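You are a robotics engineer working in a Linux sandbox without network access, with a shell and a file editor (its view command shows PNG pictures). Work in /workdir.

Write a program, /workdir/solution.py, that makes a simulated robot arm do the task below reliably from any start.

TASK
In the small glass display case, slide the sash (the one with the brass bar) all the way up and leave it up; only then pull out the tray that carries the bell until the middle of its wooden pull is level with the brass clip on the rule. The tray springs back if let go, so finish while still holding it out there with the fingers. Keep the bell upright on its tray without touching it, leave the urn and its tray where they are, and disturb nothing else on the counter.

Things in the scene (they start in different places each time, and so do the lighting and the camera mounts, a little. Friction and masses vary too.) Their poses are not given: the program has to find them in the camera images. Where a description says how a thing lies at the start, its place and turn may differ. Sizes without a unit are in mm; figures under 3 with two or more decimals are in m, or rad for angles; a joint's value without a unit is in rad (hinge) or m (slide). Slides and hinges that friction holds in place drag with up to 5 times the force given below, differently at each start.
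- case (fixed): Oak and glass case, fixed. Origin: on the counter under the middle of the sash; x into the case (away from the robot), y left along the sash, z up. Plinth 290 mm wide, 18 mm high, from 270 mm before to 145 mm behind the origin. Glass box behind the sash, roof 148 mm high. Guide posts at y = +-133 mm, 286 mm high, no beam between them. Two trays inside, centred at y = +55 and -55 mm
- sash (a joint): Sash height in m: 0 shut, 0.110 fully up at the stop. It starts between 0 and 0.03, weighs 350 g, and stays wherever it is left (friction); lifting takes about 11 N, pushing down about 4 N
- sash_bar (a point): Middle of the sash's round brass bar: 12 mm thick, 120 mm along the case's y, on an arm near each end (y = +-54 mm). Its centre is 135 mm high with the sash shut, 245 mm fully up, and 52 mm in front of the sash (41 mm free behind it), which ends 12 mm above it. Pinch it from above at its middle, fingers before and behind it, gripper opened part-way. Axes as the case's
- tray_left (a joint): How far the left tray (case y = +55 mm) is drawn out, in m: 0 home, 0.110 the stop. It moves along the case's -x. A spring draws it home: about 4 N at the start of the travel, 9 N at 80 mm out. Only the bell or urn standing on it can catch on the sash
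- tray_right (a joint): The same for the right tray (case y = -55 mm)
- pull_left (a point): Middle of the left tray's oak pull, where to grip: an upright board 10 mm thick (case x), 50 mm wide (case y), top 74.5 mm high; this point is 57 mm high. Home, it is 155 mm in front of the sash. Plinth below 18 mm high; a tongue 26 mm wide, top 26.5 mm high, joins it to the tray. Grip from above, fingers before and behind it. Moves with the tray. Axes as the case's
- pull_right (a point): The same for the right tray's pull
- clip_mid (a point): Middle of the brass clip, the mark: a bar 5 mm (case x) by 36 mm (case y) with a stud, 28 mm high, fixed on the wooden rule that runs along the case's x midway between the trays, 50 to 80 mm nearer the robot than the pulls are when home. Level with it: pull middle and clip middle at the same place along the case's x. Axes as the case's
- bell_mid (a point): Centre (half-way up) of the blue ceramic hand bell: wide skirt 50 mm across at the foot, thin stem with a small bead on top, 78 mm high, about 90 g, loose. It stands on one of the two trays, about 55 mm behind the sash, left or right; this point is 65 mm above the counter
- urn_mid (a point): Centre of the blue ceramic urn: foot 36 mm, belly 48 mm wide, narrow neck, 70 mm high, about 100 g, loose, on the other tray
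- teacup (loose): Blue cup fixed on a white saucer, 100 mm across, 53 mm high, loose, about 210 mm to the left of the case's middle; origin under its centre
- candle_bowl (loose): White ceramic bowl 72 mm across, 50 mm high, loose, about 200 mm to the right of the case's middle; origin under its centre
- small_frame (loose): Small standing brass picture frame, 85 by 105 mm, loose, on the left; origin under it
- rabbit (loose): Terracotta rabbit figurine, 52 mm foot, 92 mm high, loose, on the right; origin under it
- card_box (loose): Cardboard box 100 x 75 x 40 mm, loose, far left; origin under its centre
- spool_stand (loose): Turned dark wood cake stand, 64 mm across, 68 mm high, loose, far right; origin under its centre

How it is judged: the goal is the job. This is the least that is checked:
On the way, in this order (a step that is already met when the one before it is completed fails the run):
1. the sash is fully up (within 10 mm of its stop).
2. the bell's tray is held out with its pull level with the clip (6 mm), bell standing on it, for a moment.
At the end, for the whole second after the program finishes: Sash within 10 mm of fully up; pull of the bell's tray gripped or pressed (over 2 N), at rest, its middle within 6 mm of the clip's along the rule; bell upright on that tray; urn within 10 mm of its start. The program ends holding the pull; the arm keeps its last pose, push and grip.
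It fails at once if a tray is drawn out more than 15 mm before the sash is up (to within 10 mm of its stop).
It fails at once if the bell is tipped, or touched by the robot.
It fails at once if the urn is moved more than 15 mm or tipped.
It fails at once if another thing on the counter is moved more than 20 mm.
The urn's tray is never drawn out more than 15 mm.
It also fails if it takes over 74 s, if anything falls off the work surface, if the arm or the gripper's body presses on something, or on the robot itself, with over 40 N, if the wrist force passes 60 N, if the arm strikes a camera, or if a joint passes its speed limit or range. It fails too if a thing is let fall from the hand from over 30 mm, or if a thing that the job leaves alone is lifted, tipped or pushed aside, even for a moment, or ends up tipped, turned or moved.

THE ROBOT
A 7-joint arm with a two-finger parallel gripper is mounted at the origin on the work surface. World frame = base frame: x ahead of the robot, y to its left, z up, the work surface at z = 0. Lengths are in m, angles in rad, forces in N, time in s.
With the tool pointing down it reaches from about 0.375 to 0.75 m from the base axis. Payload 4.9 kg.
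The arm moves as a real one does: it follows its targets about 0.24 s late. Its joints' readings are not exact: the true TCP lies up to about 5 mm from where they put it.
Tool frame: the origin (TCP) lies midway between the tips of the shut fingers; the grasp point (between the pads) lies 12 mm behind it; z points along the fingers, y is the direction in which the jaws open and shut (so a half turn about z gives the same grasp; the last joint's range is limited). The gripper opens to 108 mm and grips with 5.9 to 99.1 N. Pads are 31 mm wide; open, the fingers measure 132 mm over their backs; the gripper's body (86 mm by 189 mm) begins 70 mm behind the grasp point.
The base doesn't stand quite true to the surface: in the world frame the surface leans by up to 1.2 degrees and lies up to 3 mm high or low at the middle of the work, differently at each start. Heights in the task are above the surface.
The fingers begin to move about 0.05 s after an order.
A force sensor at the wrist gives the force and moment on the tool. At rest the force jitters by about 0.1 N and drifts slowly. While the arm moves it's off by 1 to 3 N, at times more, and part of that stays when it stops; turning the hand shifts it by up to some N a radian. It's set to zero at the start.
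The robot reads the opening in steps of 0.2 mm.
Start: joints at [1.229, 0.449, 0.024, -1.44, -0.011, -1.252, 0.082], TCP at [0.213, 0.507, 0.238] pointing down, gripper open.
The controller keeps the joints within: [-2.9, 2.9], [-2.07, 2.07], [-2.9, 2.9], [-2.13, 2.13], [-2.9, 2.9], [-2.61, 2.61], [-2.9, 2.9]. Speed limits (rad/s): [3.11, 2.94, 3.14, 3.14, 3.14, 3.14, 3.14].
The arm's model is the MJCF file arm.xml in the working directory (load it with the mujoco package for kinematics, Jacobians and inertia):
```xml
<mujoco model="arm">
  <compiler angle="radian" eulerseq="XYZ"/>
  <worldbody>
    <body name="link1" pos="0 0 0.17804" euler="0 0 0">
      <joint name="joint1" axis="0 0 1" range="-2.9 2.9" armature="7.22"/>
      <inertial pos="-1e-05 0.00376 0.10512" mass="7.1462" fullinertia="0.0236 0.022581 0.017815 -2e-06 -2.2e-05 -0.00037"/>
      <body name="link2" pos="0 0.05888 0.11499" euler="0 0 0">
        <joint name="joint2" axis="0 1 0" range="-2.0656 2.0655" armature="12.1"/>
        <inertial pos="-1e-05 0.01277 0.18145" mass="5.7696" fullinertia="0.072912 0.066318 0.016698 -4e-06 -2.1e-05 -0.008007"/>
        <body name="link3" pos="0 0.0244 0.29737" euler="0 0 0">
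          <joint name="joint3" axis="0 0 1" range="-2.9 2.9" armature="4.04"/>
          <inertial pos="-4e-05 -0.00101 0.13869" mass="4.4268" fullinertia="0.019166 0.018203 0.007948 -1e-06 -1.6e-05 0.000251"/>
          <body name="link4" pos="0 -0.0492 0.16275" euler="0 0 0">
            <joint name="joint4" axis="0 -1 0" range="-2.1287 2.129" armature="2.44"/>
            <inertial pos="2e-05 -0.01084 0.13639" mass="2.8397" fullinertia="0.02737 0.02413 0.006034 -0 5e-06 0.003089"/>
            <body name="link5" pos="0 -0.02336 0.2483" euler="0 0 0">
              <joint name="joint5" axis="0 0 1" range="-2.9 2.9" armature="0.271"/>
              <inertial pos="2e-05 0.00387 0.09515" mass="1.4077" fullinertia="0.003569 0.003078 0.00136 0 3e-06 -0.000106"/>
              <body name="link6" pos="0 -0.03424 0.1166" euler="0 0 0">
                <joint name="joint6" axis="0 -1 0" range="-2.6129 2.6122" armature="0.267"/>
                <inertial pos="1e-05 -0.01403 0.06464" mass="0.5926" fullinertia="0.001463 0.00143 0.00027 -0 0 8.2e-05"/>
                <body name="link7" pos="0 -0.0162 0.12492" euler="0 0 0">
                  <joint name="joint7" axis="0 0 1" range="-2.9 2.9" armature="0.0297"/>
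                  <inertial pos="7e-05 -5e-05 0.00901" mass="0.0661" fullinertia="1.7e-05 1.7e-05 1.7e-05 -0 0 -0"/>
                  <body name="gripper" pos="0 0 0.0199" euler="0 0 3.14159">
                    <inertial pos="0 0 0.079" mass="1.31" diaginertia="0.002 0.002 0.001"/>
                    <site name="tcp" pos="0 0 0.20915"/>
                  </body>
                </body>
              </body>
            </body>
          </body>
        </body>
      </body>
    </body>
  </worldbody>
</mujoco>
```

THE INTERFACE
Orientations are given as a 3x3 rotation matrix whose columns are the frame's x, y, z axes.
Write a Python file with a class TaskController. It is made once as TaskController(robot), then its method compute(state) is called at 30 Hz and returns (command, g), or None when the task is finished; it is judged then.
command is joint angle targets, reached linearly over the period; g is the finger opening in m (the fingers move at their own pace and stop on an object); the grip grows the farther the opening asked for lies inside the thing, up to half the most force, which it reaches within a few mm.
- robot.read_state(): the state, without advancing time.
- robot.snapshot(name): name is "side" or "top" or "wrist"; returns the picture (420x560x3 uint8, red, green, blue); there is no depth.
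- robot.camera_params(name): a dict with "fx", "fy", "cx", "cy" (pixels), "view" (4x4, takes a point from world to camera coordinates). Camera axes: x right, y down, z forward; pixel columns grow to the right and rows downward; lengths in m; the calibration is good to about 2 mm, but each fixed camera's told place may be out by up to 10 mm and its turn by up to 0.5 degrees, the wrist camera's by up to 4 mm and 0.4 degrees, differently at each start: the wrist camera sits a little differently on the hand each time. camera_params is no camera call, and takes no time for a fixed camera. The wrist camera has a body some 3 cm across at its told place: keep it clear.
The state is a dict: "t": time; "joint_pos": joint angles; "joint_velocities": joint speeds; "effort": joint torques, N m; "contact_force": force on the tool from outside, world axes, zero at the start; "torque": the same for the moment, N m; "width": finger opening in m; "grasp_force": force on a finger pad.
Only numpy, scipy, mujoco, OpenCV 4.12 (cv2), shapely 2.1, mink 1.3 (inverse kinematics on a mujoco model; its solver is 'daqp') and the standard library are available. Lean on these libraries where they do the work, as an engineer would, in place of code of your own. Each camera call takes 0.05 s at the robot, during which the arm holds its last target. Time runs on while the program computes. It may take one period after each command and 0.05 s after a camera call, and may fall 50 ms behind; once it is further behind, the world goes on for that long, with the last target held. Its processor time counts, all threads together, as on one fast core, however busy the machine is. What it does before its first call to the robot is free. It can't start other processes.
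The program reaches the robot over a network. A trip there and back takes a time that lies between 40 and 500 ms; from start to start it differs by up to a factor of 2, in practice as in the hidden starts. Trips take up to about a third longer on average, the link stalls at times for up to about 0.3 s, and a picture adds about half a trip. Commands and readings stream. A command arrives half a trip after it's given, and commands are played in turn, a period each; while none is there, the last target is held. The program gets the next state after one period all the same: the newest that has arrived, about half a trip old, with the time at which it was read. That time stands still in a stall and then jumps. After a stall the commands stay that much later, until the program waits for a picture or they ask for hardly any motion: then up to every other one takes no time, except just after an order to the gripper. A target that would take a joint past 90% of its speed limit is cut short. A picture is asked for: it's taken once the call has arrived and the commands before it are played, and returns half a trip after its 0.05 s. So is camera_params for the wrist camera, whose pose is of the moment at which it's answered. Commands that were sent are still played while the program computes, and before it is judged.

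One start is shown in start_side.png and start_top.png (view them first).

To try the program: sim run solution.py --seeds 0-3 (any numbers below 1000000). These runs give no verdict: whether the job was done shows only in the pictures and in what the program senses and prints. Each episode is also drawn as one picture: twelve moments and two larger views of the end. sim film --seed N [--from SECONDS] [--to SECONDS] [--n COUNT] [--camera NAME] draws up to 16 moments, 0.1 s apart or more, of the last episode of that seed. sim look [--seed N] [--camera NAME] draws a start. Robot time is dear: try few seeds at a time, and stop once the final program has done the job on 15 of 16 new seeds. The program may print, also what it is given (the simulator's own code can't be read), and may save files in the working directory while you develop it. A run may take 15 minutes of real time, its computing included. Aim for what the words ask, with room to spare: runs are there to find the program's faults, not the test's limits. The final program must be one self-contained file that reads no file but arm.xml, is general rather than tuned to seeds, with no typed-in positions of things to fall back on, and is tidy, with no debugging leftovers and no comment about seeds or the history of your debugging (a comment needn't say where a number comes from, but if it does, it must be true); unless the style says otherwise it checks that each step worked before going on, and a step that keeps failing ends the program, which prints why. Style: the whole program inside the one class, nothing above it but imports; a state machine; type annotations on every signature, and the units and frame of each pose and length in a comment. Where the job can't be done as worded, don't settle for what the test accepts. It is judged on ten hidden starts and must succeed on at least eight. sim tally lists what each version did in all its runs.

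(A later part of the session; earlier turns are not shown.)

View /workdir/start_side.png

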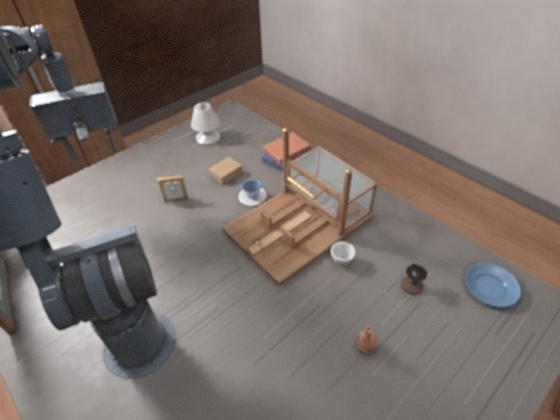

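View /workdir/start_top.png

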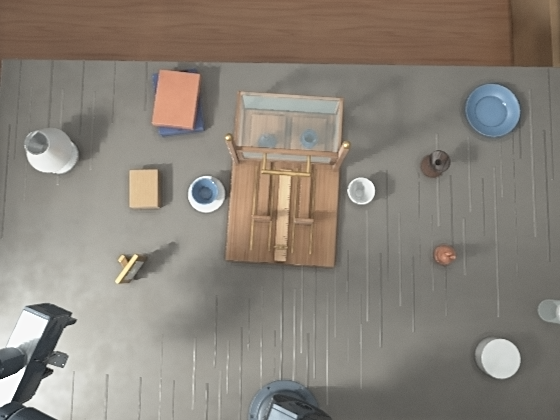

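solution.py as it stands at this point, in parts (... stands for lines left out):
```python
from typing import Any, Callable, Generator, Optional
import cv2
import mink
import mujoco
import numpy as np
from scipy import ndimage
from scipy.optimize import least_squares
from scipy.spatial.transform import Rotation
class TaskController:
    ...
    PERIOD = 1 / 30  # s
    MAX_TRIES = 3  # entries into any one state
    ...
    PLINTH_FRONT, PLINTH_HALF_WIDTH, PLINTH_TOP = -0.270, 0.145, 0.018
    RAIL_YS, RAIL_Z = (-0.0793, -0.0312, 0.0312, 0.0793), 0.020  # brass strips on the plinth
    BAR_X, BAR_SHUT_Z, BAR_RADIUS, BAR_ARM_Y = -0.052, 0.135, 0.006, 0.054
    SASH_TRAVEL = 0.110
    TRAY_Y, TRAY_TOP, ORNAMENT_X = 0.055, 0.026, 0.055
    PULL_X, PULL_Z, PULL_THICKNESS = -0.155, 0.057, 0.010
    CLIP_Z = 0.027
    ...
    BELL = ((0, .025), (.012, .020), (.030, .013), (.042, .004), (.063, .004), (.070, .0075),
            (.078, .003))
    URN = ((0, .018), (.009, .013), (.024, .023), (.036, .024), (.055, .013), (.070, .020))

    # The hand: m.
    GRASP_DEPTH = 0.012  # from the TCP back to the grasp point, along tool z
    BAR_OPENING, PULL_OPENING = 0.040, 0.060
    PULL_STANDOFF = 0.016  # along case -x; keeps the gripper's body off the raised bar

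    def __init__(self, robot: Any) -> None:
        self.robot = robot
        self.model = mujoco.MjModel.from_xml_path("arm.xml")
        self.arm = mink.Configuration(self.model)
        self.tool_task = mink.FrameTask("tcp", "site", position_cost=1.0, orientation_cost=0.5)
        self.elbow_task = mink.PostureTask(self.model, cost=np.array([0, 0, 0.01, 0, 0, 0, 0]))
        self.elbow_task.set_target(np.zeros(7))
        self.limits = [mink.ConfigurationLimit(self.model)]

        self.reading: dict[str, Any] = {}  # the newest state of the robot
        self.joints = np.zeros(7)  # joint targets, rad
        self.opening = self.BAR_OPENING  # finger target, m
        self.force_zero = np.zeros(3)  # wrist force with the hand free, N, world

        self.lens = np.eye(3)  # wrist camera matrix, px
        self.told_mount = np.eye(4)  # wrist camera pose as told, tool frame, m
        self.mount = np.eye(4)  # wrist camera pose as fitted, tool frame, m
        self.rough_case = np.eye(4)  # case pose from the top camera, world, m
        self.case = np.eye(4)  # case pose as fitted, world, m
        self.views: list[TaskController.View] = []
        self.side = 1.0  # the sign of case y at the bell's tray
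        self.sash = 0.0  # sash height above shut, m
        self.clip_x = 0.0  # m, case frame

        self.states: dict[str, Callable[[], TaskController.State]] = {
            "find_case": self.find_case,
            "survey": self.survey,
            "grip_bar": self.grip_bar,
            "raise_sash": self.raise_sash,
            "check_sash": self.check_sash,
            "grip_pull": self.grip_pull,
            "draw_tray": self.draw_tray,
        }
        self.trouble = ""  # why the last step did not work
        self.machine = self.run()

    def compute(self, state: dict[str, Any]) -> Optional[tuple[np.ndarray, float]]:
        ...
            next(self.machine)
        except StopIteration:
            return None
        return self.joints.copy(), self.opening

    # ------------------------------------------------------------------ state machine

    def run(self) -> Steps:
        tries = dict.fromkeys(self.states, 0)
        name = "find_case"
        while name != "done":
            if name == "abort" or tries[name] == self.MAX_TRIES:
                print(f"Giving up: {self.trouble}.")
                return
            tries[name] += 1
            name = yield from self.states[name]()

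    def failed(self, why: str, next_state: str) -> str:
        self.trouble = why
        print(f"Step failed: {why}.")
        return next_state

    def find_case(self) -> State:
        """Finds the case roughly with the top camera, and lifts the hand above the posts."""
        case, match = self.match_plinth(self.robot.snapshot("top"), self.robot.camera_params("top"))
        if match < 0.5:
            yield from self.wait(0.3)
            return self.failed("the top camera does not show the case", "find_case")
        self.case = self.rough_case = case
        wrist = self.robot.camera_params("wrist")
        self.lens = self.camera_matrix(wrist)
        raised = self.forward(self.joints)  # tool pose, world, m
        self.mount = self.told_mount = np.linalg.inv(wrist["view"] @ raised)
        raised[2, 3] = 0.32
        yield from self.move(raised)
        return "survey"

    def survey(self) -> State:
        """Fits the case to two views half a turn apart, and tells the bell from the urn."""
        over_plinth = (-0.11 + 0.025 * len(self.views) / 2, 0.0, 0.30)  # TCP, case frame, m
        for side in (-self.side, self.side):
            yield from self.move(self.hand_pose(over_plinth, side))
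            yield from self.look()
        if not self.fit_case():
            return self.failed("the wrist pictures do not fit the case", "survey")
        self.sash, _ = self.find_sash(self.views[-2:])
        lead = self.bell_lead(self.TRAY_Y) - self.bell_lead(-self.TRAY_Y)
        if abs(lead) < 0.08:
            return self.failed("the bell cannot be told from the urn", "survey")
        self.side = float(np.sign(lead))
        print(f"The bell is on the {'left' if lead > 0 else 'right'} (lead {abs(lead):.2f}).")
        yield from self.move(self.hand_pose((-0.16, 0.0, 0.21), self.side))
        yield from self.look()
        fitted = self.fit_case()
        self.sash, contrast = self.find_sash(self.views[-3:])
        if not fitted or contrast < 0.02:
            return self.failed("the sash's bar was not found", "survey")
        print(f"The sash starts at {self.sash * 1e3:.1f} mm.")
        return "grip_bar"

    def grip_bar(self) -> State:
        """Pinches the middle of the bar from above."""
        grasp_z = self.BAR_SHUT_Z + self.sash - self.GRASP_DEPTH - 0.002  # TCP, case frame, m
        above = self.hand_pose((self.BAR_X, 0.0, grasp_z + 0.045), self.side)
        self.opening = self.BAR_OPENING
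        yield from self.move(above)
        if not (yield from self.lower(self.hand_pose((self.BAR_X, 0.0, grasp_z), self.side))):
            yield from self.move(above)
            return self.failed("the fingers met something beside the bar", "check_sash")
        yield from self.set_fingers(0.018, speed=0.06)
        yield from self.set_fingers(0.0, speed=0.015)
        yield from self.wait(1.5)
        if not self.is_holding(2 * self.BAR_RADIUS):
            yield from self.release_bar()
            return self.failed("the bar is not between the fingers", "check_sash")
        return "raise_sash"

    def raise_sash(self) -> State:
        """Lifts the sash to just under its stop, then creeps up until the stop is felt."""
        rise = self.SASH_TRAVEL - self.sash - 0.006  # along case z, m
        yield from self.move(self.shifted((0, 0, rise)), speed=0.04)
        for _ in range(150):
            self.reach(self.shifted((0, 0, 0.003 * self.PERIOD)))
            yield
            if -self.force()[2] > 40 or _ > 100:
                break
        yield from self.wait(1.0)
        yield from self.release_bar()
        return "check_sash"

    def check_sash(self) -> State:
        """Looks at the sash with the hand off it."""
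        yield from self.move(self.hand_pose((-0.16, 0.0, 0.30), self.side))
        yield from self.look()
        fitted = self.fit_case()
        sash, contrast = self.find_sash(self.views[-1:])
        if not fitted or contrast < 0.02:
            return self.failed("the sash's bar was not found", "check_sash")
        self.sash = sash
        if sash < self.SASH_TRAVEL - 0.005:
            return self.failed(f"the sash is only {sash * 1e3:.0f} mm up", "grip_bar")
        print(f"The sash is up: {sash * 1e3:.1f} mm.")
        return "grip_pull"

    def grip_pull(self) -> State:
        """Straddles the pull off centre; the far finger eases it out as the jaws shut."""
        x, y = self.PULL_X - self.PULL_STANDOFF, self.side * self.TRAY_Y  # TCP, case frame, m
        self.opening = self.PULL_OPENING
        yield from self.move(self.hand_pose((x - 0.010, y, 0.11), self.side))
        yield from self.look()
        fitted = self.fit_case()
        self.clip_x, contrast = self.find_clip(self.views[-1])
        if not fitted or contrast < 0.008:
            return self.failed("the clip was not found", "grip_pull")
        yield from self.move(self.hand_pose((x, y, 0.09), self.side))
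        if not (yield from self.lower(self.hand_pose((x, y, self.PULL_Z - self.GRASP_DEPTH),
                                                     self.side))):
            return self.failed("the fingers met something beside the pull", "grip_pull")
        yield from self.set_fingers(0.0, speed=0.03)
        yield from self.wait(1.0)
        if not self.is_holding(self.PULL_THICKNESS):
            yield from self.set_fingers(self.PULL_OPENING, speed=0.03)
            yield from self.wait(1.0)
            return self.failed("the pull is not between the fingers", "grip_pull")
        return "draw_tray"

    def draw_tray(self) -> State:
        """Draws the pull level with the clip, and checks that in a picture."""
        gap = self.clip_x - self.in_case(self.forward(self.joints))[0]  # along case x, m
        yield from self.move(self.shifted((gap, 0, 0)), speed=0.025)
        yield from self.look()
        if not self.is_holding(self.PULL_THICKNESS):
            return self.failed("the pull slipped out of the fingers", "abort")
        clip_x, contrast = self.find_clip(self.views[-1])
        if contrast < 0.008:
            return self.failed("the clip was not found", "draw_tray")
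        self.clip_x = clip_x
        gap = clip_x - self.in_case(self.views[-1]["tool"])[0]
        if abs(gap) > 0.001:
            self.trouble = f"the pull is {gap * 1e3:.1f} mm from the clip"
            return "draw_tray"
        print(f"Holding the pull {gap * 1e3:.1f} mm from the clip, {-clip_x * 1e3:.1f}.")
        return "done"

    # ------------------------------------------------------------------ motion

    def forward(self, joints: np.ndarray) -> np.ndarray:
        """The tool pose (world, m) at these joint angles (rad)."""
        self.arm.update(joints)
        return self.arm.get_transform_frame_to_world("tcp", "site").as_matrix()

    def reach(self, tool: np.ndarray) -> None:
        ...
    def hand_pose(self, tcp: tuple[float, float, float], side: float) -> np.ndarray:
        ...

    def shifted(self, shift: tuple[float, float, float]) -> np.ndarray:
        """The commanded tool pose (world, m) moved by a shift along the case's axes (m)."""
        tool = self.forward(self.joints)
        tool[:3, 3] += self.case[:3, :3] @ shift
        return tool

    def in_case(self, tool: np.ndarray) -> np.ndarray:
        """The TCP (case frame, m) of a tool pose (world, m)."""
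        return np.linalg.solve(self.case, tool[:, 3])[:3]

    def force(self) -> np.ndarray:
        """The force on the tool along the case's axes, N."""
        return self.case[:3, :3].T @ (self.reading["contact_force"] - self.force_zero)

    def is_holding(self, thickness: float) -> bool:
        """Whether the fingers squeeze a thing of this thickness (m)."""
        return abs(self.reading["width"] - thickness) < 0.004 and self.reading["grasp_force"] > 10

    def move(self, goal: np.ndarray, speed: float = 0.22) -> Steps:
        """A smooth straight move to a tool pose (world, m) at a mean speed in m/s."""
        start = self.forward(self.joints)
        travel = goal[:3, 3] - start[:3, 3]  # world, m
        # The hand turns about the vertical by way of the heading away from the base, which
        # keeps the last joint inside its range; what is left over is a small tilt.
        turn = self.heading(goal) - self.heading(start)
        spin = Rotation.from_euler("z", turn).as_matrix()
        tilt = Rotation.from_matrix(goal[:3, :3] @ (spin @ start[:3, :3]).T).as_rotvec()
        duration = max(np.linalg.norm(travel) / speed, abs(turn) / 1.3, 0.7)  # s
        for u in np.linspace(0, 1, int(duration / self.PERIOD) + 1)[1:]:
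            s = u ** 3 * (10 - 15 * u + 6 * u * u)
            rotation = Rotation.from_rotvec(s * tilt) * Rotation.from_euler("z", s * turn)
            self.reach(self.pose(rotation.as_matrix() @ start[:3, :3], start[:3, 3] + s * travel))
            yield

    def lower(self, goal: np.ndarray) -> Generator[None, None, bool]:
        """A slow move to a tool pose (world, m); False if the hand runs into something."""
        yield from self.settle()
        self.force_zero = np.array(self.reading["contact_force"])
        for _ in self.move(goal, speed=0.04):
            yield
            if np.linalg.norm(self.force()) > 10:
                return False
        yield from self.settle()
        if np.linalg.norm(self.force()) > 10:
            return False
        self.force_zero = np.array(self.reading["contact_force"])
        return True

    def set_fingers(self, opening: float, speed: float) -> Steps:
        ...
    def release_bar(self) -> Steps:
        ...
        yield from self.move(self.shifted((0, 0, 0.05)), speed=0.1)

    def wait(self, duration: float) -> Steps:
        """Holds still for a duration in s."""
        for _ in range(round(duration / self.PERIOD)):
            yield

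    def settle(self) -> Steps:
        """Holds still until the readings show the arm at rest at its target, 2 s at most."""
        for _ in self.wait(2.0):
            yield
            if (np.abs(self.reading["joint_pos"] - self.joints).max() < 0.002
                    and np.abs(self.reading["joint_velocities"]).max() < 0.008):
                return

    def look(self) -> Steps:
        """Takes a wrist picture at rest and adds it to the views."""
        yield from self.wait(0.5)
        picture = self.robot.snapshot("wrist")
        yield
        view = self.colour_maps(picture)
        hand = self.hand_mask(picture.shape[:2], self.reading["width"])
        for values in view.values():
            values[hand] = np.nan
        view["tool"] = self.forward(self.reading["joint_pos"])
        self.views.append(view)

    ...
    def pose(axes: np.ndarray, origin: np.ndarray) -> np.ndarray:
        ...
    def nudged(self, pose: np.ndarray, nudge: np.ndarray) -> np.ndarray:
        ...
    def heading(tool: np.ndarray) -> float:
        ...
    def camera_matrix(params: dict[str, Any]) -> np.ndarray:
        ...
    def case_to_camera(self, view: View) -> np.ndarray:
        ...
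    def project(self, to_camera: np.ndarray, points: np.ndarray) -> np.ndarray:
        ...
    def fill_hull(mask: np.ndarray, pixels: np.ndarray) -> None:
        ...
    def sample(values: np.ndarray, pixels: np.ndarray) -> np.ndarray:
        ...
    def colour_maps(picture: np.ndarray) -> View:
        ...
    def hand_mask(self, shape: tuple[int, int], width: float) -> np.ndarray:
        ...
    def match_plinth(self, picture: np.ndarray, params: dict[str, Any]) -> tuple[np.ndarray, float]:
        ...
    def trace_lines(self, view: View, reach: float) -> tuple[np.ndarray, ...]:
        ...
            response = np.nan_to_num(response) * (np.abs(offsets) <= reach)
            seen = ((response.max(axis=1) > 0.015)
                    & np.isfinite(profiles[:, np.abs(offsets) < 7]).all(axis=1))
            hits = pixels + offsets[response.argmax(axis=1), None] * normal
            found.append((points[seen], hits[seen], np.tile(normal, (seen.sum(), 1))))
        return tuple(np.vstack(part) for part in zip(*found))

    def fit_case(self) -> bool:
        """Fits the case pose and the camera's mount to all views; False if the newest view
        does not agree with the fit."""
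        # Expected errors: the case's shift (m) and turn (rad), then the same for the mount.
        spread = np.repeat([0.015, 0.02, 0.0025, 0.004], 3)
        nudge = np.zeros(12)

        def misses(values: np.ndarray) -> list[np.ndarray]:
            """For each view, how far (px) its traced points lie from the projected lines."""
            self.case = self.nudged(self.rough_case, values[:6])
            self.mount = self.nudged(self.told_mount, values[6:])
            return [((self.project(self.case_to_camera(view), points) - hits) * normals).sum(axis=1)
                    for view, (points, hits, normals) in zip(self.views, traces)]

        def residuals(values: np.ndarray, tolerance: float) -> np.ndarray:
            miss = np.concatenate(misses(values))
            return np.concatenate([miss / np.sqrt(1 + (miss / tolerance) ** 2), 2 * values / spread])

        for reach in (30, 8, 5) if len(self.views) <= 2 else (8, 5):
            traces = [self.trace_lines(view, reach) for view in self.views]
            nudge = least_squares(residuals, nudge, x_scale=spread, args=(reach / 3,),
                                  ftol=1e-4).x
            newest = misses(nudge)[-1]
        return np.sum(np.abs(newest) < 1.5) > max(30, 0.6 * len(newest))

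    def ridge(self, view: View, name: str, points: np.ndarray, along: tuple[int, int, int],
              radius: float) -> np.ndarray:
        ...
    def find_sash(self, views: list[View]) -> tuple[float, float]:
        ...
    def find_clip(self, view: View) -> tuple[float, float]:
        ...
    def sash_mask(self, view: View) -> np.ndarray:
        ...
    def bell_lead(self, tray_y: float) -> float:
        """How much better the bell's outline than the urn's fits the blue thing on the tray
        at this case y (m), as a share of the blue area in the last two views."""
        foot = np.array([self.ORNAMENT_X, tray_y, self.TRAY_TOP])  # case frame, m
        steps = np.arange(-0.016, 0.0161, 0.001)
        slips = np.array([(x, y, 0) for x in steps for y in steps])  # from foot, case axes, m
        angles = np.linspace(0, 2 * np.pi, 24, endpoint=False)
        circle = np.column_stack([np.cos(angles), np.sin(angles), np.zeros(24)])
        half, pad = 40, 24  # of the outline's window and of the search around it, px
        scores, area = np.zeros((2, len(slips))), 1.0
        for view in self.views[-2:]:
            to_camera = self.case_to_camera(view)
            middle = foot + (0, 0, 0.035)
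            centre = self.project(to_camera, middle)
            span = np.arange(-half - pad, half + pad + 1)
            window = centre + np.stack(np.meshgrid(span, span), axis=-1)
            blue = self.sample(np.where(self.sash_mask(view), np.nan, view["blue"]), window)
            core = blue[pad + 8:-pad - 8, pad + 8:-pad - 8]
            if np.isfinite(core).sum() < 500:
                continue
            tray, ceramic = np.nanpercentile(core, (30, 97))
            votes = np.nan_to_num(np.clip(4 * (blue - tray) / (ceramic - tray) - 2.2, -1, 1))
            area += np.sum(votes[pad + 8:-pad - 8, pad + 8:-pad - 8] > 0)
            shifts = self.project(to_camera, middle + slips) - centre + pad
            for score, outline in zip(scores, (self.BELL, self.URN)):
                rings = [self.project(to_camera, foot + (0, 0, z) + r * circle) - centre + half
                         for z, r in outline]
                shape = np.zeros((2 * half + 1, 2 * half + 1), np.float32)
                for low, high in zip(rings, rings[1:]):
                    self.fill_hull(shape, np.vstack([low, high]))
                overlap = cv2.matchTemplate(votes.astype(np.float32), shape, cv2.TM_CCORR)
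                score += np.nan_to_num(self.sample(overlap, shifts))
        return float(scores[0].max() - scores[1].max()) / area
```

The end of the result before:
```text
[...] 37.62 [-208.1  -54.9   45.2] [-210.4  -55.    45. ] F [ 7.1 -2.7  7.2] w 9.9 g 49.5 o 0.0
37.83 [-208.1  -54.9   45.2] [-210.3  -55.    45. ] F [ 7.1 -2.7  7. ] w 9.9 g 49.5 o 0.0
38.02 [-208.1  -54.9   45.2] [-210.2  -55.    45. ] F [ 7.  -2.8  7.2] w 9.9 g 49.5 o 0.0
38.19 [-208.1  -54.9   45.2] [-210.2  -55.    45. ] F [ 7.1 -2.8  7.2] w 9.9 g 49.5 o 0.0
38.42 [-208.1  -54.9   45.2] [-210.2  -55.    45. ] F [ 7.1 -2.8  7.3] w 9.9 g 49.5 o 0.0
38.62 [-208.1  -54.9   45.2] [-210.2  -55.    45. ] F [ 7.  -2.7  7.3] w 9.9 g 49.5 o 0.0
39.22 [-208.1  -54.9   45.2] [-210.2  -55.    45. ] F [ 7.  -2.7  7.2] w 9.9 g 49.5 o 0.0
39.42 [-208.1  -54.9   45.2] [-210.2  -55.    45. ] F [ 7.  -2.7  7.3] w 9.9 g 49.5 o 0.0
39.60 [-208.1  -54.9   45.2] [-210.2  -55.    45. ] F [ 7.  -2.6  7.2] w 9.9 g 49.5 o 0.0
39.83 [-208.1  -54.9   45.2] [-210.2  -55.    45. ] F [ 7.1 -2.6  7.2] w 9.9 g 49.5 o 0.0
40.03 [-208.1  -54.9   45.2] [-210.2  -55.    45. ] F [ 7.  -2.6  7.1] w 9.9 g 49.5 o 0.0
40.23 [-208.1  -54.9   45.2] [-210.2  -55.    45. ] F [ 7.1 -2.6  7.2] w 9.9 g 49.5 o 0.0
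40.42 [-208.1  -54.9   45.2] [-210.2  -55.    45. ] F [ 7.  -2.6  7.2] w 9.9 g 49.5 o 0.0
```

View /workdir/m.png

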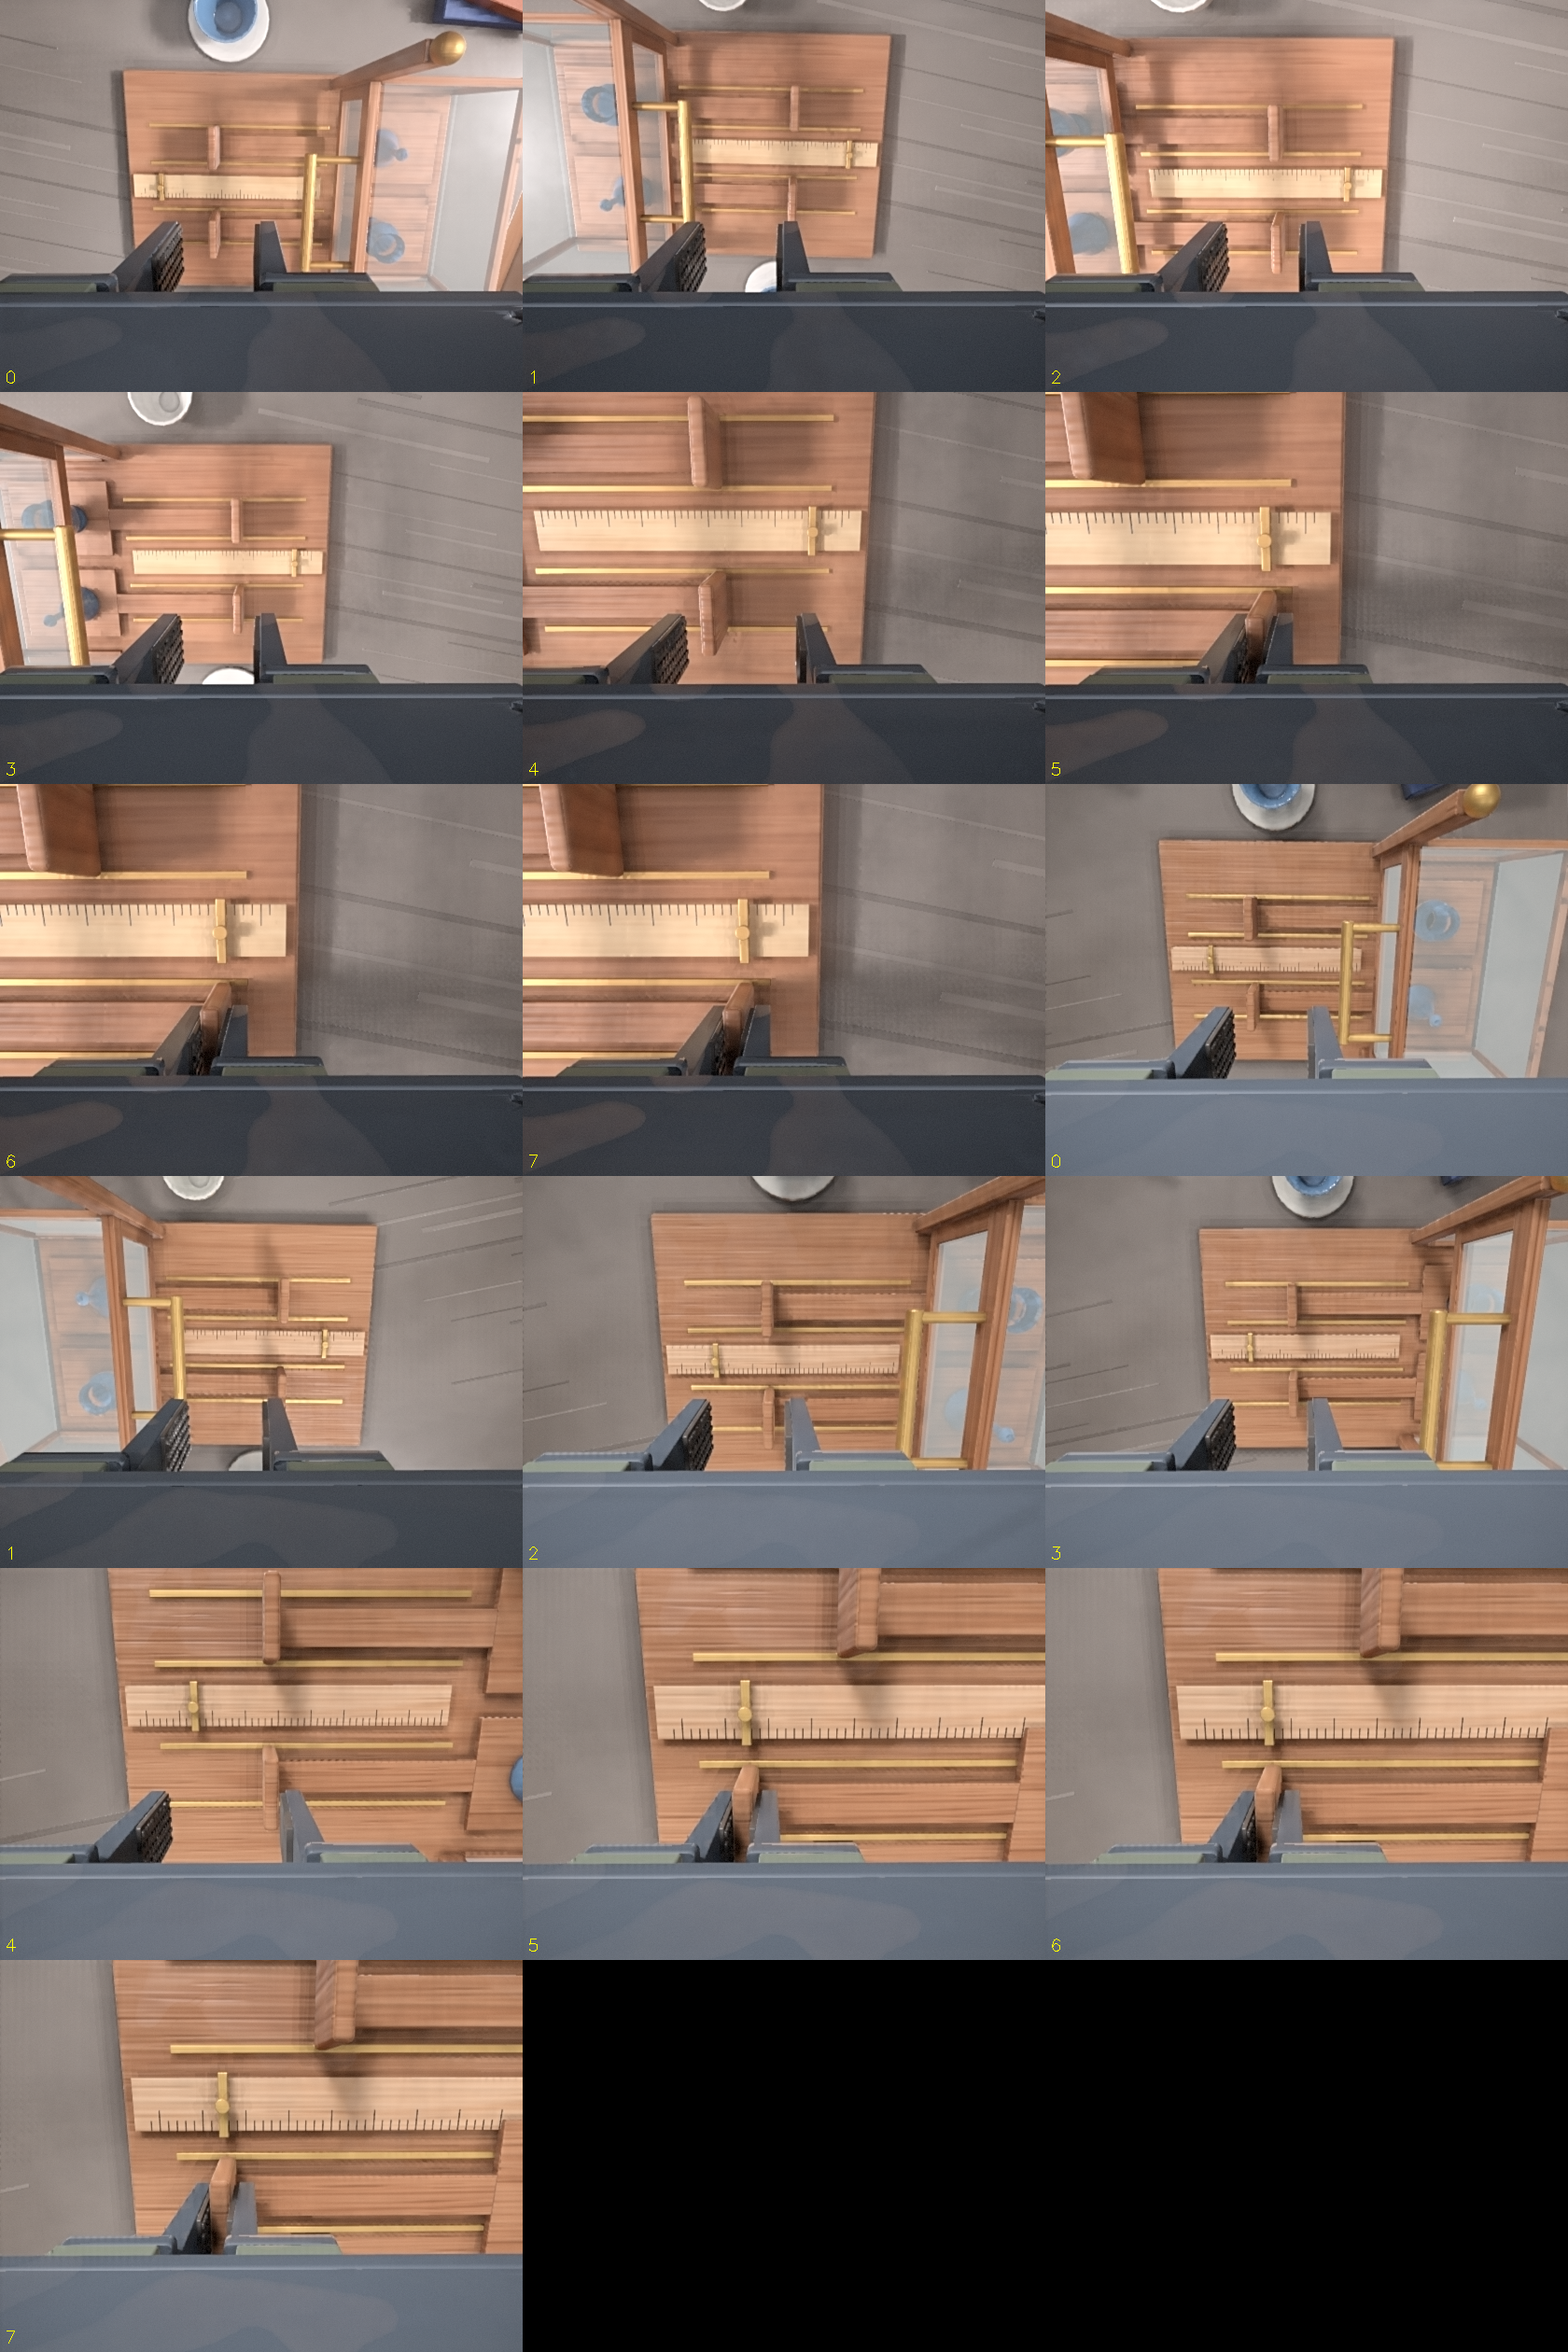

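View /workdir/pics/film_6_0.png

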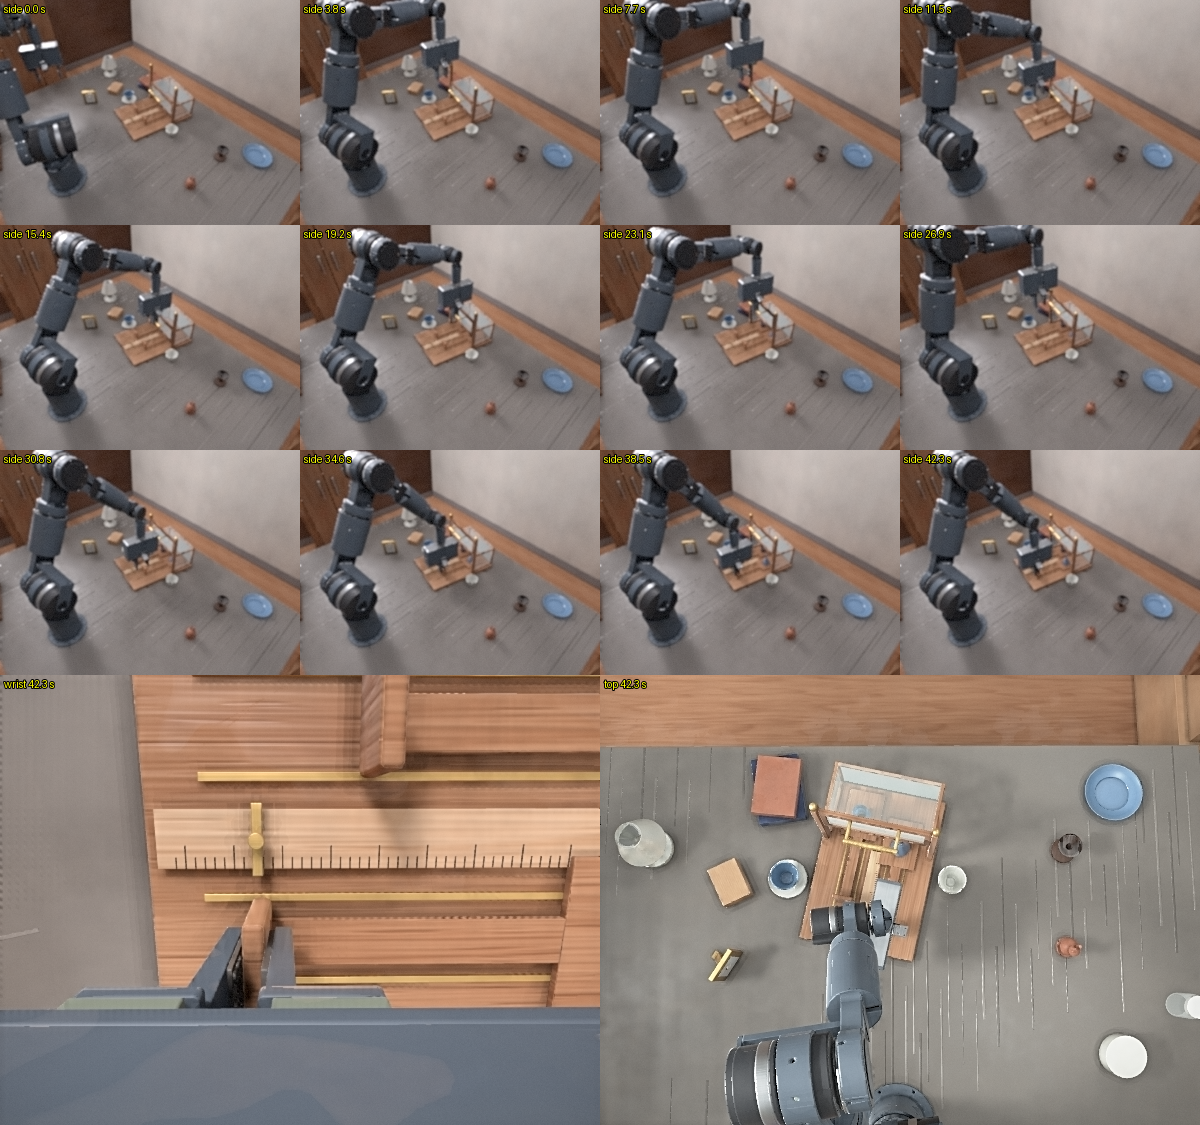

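```bash
cd /workdir; python - <<'E'
s=open('solution.py').read()
def rep(a,b):
    global s
    assert s.count(a)==1,a
    s=s.replace(a,b)
def between(a,b,new):
    global s
    i=s.index(a);j=s.index(b,i); s=s[:i]+new+s[j:]
rep("""keeps the gripper's body off the raised bar
""","""keeps the gripper's body off the raised bar

    # Forces, N.
    BUMP_FORCE = 10.0  # on a hand that should be free
    STOP_FORCE = 4.0  # over the sash's drag, at its stop
    MAX_FORCE = 50.0  # ends a lift
""")
rep("""        self.views: list""","""        self.fit = np.zeros(12)  # nudges (m, rad) from the rough case and from the told mount
        self.views: list""")
rep("""        self.trouble = \"\"""","""        self.tries = dict.fromkeys(self.states, 0)
        self.trouble = \"\"""")
between("    def run(self)","    def failed",'''    def run(self) -> Steps:
        """Steps through the states until the job is done or a step keeps failing."""
        name = "find_case"
        while name != "done":
            if name == "abort" or self.tries[name] == self.MAX_TRIES:
                print(f"Giving up: {self.trouble}.")
                return
            self.tries[name] += 1
            name = yield from self.states[name]()

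''')
rep('''next_state: str) -> str:
''','''next_state: str) -> str:
        """Reports a step that did not work, and passes on the state to go to."""
''')
rep('''        self.case = self.rough_case = case
''','''        self.rough_case = case
''')
rep("self.mount = self.told_mount = np","self.told_mount = np")
rep('''        over_plinth = (-0.11 + 0.025 * len(self.views) / 2, 0.0, 0.30)  # TCP, case frame, m
''','''        self.views = []
        self.apply_fit(np.zeros(12))
        # TCP, case frame, m; each try looks from a different place.
        over_plinth = ((-0.11, -0.15, -0.08)[self.tries["survey"] - 1], 0.0, 0.30)
''')
rep("self.find_sash(self.views[-2:])","self.find_sash(self.views)")
rep("self.find_sash(self.views[-3:])","self.find_sash(self.views)")
rep("for view in self.views[-2:]:","for view in self.views:")
rep("blue area in the last two views","blue area in all views")
rep("abs(lead) < 0.08","abs(lead) < 0.15")
rep('''        yield from self.wait(1.5)
        if not self.is_holding(2 * self.BAR_RADIUS):''','''        if not (yield from self.wait_for(lambda: self.is_holding(2 * self.BAR_RADIUS), 2.0)):''')
rep('''        yield from self.wait(1.0)
        if not self.is_holding(self.PULL_THICKNESS):
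            yield from self.set''','''        if not (yield from self.wait_for(lambda: self.is_holding(self.PULL_THICKNESS), 2.0)):
            yield from self.set''')
between("    def raise_sash","    def check_sash",'''    def raise_sash(self) -> State:
        """Lifts the sash to just under its stop, then creeps up until the stop is felt."""
        near_stop = self.tcp()[2] + self.SASH_TRAVEL - self.sash - 0.003  # TCP z, case frame, m
        drag = 0.0  # N
        for speed in (0.035, 0.005):  # m/s; the second lift makes up for the arm's sag
            rise = max(near_stop - self.tcp()[2], 0.0)  # m
            duration = max(rise / speed, 0.8)  # s
            for step in np.diff(self.ease(duration), prepend=0.0):
                if np.linalg.norm(self.force()) > self.MAX_FORCE:
                    break
                self.lift(rise * step)
                yield
            yield from self.settle(tolerance=0.05)
            drag = drag or -self.force()[2]
        # The force is felt late, so the stiffer the sash, the slower the creep (m/s).
        creep = np.interp(drag, (20, 40), (0.003, 0.001))
        for _ in self.wait(0.012 / creep):
            if (-self.force()[2] > drag + self.STOP_FORCE
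                    or np.linalg.norm(self.force()) > self.MAX_FORCE):
                print(f"Felt the sash's stop; its drag is {drag:.0f} N.")
                break
            self.lift(creep * self.PERIOD)
            yield
        yield from self.release_bar()
        return "check_sash"

''')
between("    def draw_tray","    # ------------------------------------------------------------------ motion",'''    def draw_tray(self) -> State:
        """Draws the pull level with the clip and checks that in a picture; a further try
        makes up for what the arm yields to the spring."""
        yield from self.move(self.shifted((self.clip_x - self.tcp()[0], 0, 0)), speed=0.025)
        yield from self.look()
        if not self.is_holding(self.PULL_THICKNESS):
            return self.failed("the pull slipped out of the fingers", "abort")
        clip_x, contrast = self.find_clip(self.views[-1])
        if contrast < 0.008:
            return self.failed("the clip was not found", "draw_tray")
        self.clip_x = clip_x
        gap = abs(clip_x - self.tcp()[0])  # along case x, m
        if gap > 0.001:
            self.trouble = f"the pull stays {gap * 1e3:.1f} mm from the clip"
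            return "draw_tray"
        print(f"Holding the tray {(self.PULL_X - self.tcp()[0]) * 1e3:.1f} mm out, "
              f"its pull {gap * 1e3:.1f} mm from the clip.")
        return "done"

''')
between("    def in_case","    def force",'''    def tcp(self) -> np.ndarray:
        """The TCP as last read, case frame, m."""
        return np.linalg.solve(self.case, self.forward(self.reading["joint_pos"])[:, 3])[:3]

''')
rep('''    def move(self''','''    def lift(self, rise: float) -> None:
        """Raises the target along case z by rise (m), giving way slowly to sideways force."""
        give = 1e-4 * self.PERIOD * self.force()  # case axes, m
        self.reach(self.shifted((give[0], give[1], rise)))

    def ease(self, duration: float) -> np.ndarray:
        """The share of a minimum-jerk move done after each period of a duration in s."""
        u = np.linspace(0, 1, round(duration / self.PERIOD) + 1)[1:]
        return u ** 3 * (10 - 15 * u + 6 * u * u)

    def move(self''')
rep('''abs(turn) / 1.3, 0.7)  # s
        for u in np.linspace(0, 1, int(duration / self.PERIOD) + 1)[1:]:
            s = u ** 3 * (10 - 15 * u + 6 * u * u)
''','''abs(turn) / 1.2, 0.7)  # s
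        for s in self.ease(duration):
''')
s=s.replace("np.linalg.norm(self.force()) > 10","np.linalg.norm(self.force()) > self.BUMP_FORCE")
between("    def settle","        view = self.colour_maps(picture)",'''    def wait_for(self, condition: Callable[[], bool], timeout: float) -> Check:
        """Holds still until a condition is met; False after a timeout in s."""
        for _ in self.wait(timeout):
            yield
            if condition():
                return True
        return False

    def settle(self, tolerance: float = 0.002) -> Steps:
        """Holds still until the arm reads at rest within a tolerance (rad) of its target."""
        yield from self.wait_for(
            lambda: self.is_still()
            and np.abs(self.reading["joint_pos"] - self.joints).max() < tolerance, 2.0)

    def look(self) -> Steps:
        """Takes a wrist picture at rest and adds it to the views."""
        for pause in (0.8, 0.3, 0.3):  # s
            yield from self.wait(pause)
            picture = self.robot.snapshot("wrist")
            yield
            if self.is_still():
                break
''')
rep('''    def is_holding''','''    def is_still(self) -> bool:
        """Whether the joints read at rest."""
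        return np.abs(self.reading["joint_velocities"]).max() < 0.01

    def is_holding''')
rep("-> Generator[None, None, bool]:","-> Check:")
rep("    State = ","    Check = Generator[None, None, bool]  # a motion that returns whether it worked\n    State = ")
rep('''    def fit_case''','''    def apply_fit(self, fit: np.ndarray) -> None:
        """Sets the case pose and the camera's mount from their nudges (m, rad)."""
        self.fit = fit
        self.case = self.nudged(self.rough_case, fit[:6])
        self.mount = self.nudged(self.told_mount, fit[6:])

    def fit_case''')
between("        nudge = np.zeros(12)\n","    def ridge",'''
        def misses(fit: np.ndarray) -> list[np.ndarray]:
            """For each view, how far (px) its traced points lie from the projected lines."""
            self.apply_fit(fit)
            return [((self.project(self.case_to_camera(view), points) - hits) * normals).sum(axis=1)
                    for view, (points, hits, normals) in zip(self.views, traces)]

        def residuals(fit: np.ndarray, tolerance: float) -> np.ndarray:
            """The misses, levelled off beyond a tolerance (px), and the size of the nudges."""
            miss = np.concatenate(misses(fit))
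            return np.concatenate([miss / np.sqrt(1 + (miss / tolerance) ** 2), 2 * fit / spread])

        for reach in (8, 5) if self.fit.any() else (32, 8, 5):  # px
            traces = [self.trace_lines(view, reach) for view in self.views]
            newest = misses(least_squares(residuals, self.fit, x_scale=spread, args=(reach / 3,),
                                          ftol=1e-4).x)[-1]
        return np.sum(np.abs(newest) < 2) > max(30, 0.6 * len(newest))

''')
open('solution.py','w').write(s)
E
cat > chk.py <<'E'
import sys,pickle,numpy as np,cv2
from solution import TaskController as T
ims=[]
for f in sys.argv[1:]:
    D=pickle.load(open(f,'rb')); c=T(None)
    for k in 'case mount lens'.split(): setattr(c,k,D[k])
    s=D['shots'][-1]; V=c.case_to_camera({'tool':s['T']}); y=D['side']*.055; x=D['clip_x']; sd=D['side']
    z=5; i=cv2.resize(s['im'][100:310,190:290,::-1],None,fx=z,fy=z,interpolation=cv2.INTER_CUBIC)
    def line(P,col):
        p=(c.project(V,np.array(P))-[190,100]+.5)*z-.5
        cv2.polylines(i,[p.round().astype(np.int32)],False,col,1)
    line([(x,-.018,.027),(x,.018,.027)],(255,0,0))
    line([(x-.005,y+sd*.01,.0745),(x-.005,y-sd*.025,.0745),(x+.005,y-sd*.025,.0745),(x+.005,y+sd*.01,.0745)],(0,255,0))
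    line([(x+.005,y-sd*.025,.0745),(x+.005,y-sd*.025,.0265),(x-.005,y-sd*.025,.0265),(x-.005,y-sd*.025,.0745)],(0,255,0))
    cv2.putText(i,f[4:-4],(5,20),0,.7,(0,0,0),2); ims.append(i)
cv2.imwrite('m.png',np.hstack(ims))
E
mkdir -p old; mv d/r_* old/; cat solution.py wrap.txt > dev.py; sim run dev.py --seeds 2-5; python chk.py d/r_*.pkl
```

View /workdir/m.png

```text
seed 2: ran (39.45 s, 0.13 s of it while the program computed)
  peaks (forces smoothed over 0.04 s; joint_speed as a share of its limit): {'wrist_N': 41.56, 'joint_speed': 0.69}
  printed:
    > find_case 0.0
    > survey 1.2
    The bell is on the right (lead 0.90).
    The sash starts at 22.0 mm.
    > grip_bar 12.6
    > raise_sash 17.4
    Felt the sash's stop; its drag is 16 N.
    > check_sash 24.4
    The sash is up: 107.5 mm.
    > grip_pull 26.2
    > draw_tray 33.1
    > draw_tray 36.0
    Holding the tray 62.2 mm out, its pull 0.0 mm from the clip.
    d/r_15154.pkl
seed 3: stopped at 33.63 s: the force at the wrist passed 60 N (33.63 s, 0.12 s of it while the program computed)
  peaks (forces smoothed over 0.04 s; joint_speed as a share of its limit): {'wrist_N': 60.11, 'joint_speed': 0.69}
  printed:
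    > find_case 0.0
    > survey 1.4
    The bell is on the right (lead 0.83).
    The sash starts at 18.0 mm.
    > grip_bar 13.3
    > raise_sash 18.4
    Felt the sash's stop; its drag is 15 N.
    > check_sash 24.7
    Step failed: the sash is only 105 mm up.
    > grip_bar 26.6
    > raise_sash 31.6
    Felt the sash's stop; its drag is -4 N.
seed 4: ran (37.02 s, 0.12 s of it while the program computed)
  peaks (forces smoothed over 0.04 s; joint_speed as a share of its limit): {'wrist_N': 39.86, 'joint_speed': 0.69}
  printed:
    > find_case 0.0
    > survey 1.4
    The bell is on the left (lead 0.72).
    The sash starts at 27.5 mm.
    > grip_bar 11.4
    > raise_sash 16.4
    Felt the sash's stop; its drag is 16 N.
    > check_sash 23.1
    The sash is up: 109.5 mm.
    > grip_pull 25.0
    > draw_tray 32.3
    Holding the tray 61.4 mm out, its pull 0.6 mm from the clip.
    d/r_8359.pkl
seed 5: ran (40.62 s, 0.12 s of it while the program computed)
  peaks (forces smoothed over 0.04 s; joint_speed as a share of its limit): {'wrist_N': 36.5, 'joint_speed': 0.7}
  printed:
    > find_case 0.0
    > survey 1.4
    The bell is on the right (lead 1.04).
    The sash starts at 15.5 mm.
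    > grip_bar 12.8
    > raise_sash 17.6
    Felt the sash's stop; its drag is 13 N.
    > check_sash 24.7
    The sash is up: 111.0 mm.
    > grip_pull 26.5
    > draw_tray 33.5
    > draw_tray 37.2
    Holding the tray 79.8 mm out, its pull 0.0 mm from the clip.
    d/r_3816.pkl
seed 2 drawn, picture: /workdir/pics/film_10_2.png
seed 3 drawn, picture: /workdir/pics/film_10_3.png
seed 4 drawn, picture: /workdir/pics/film_10_4.png
seed 5 drawn, picture: /workdir/pics/film_10_5.png
4 run
```

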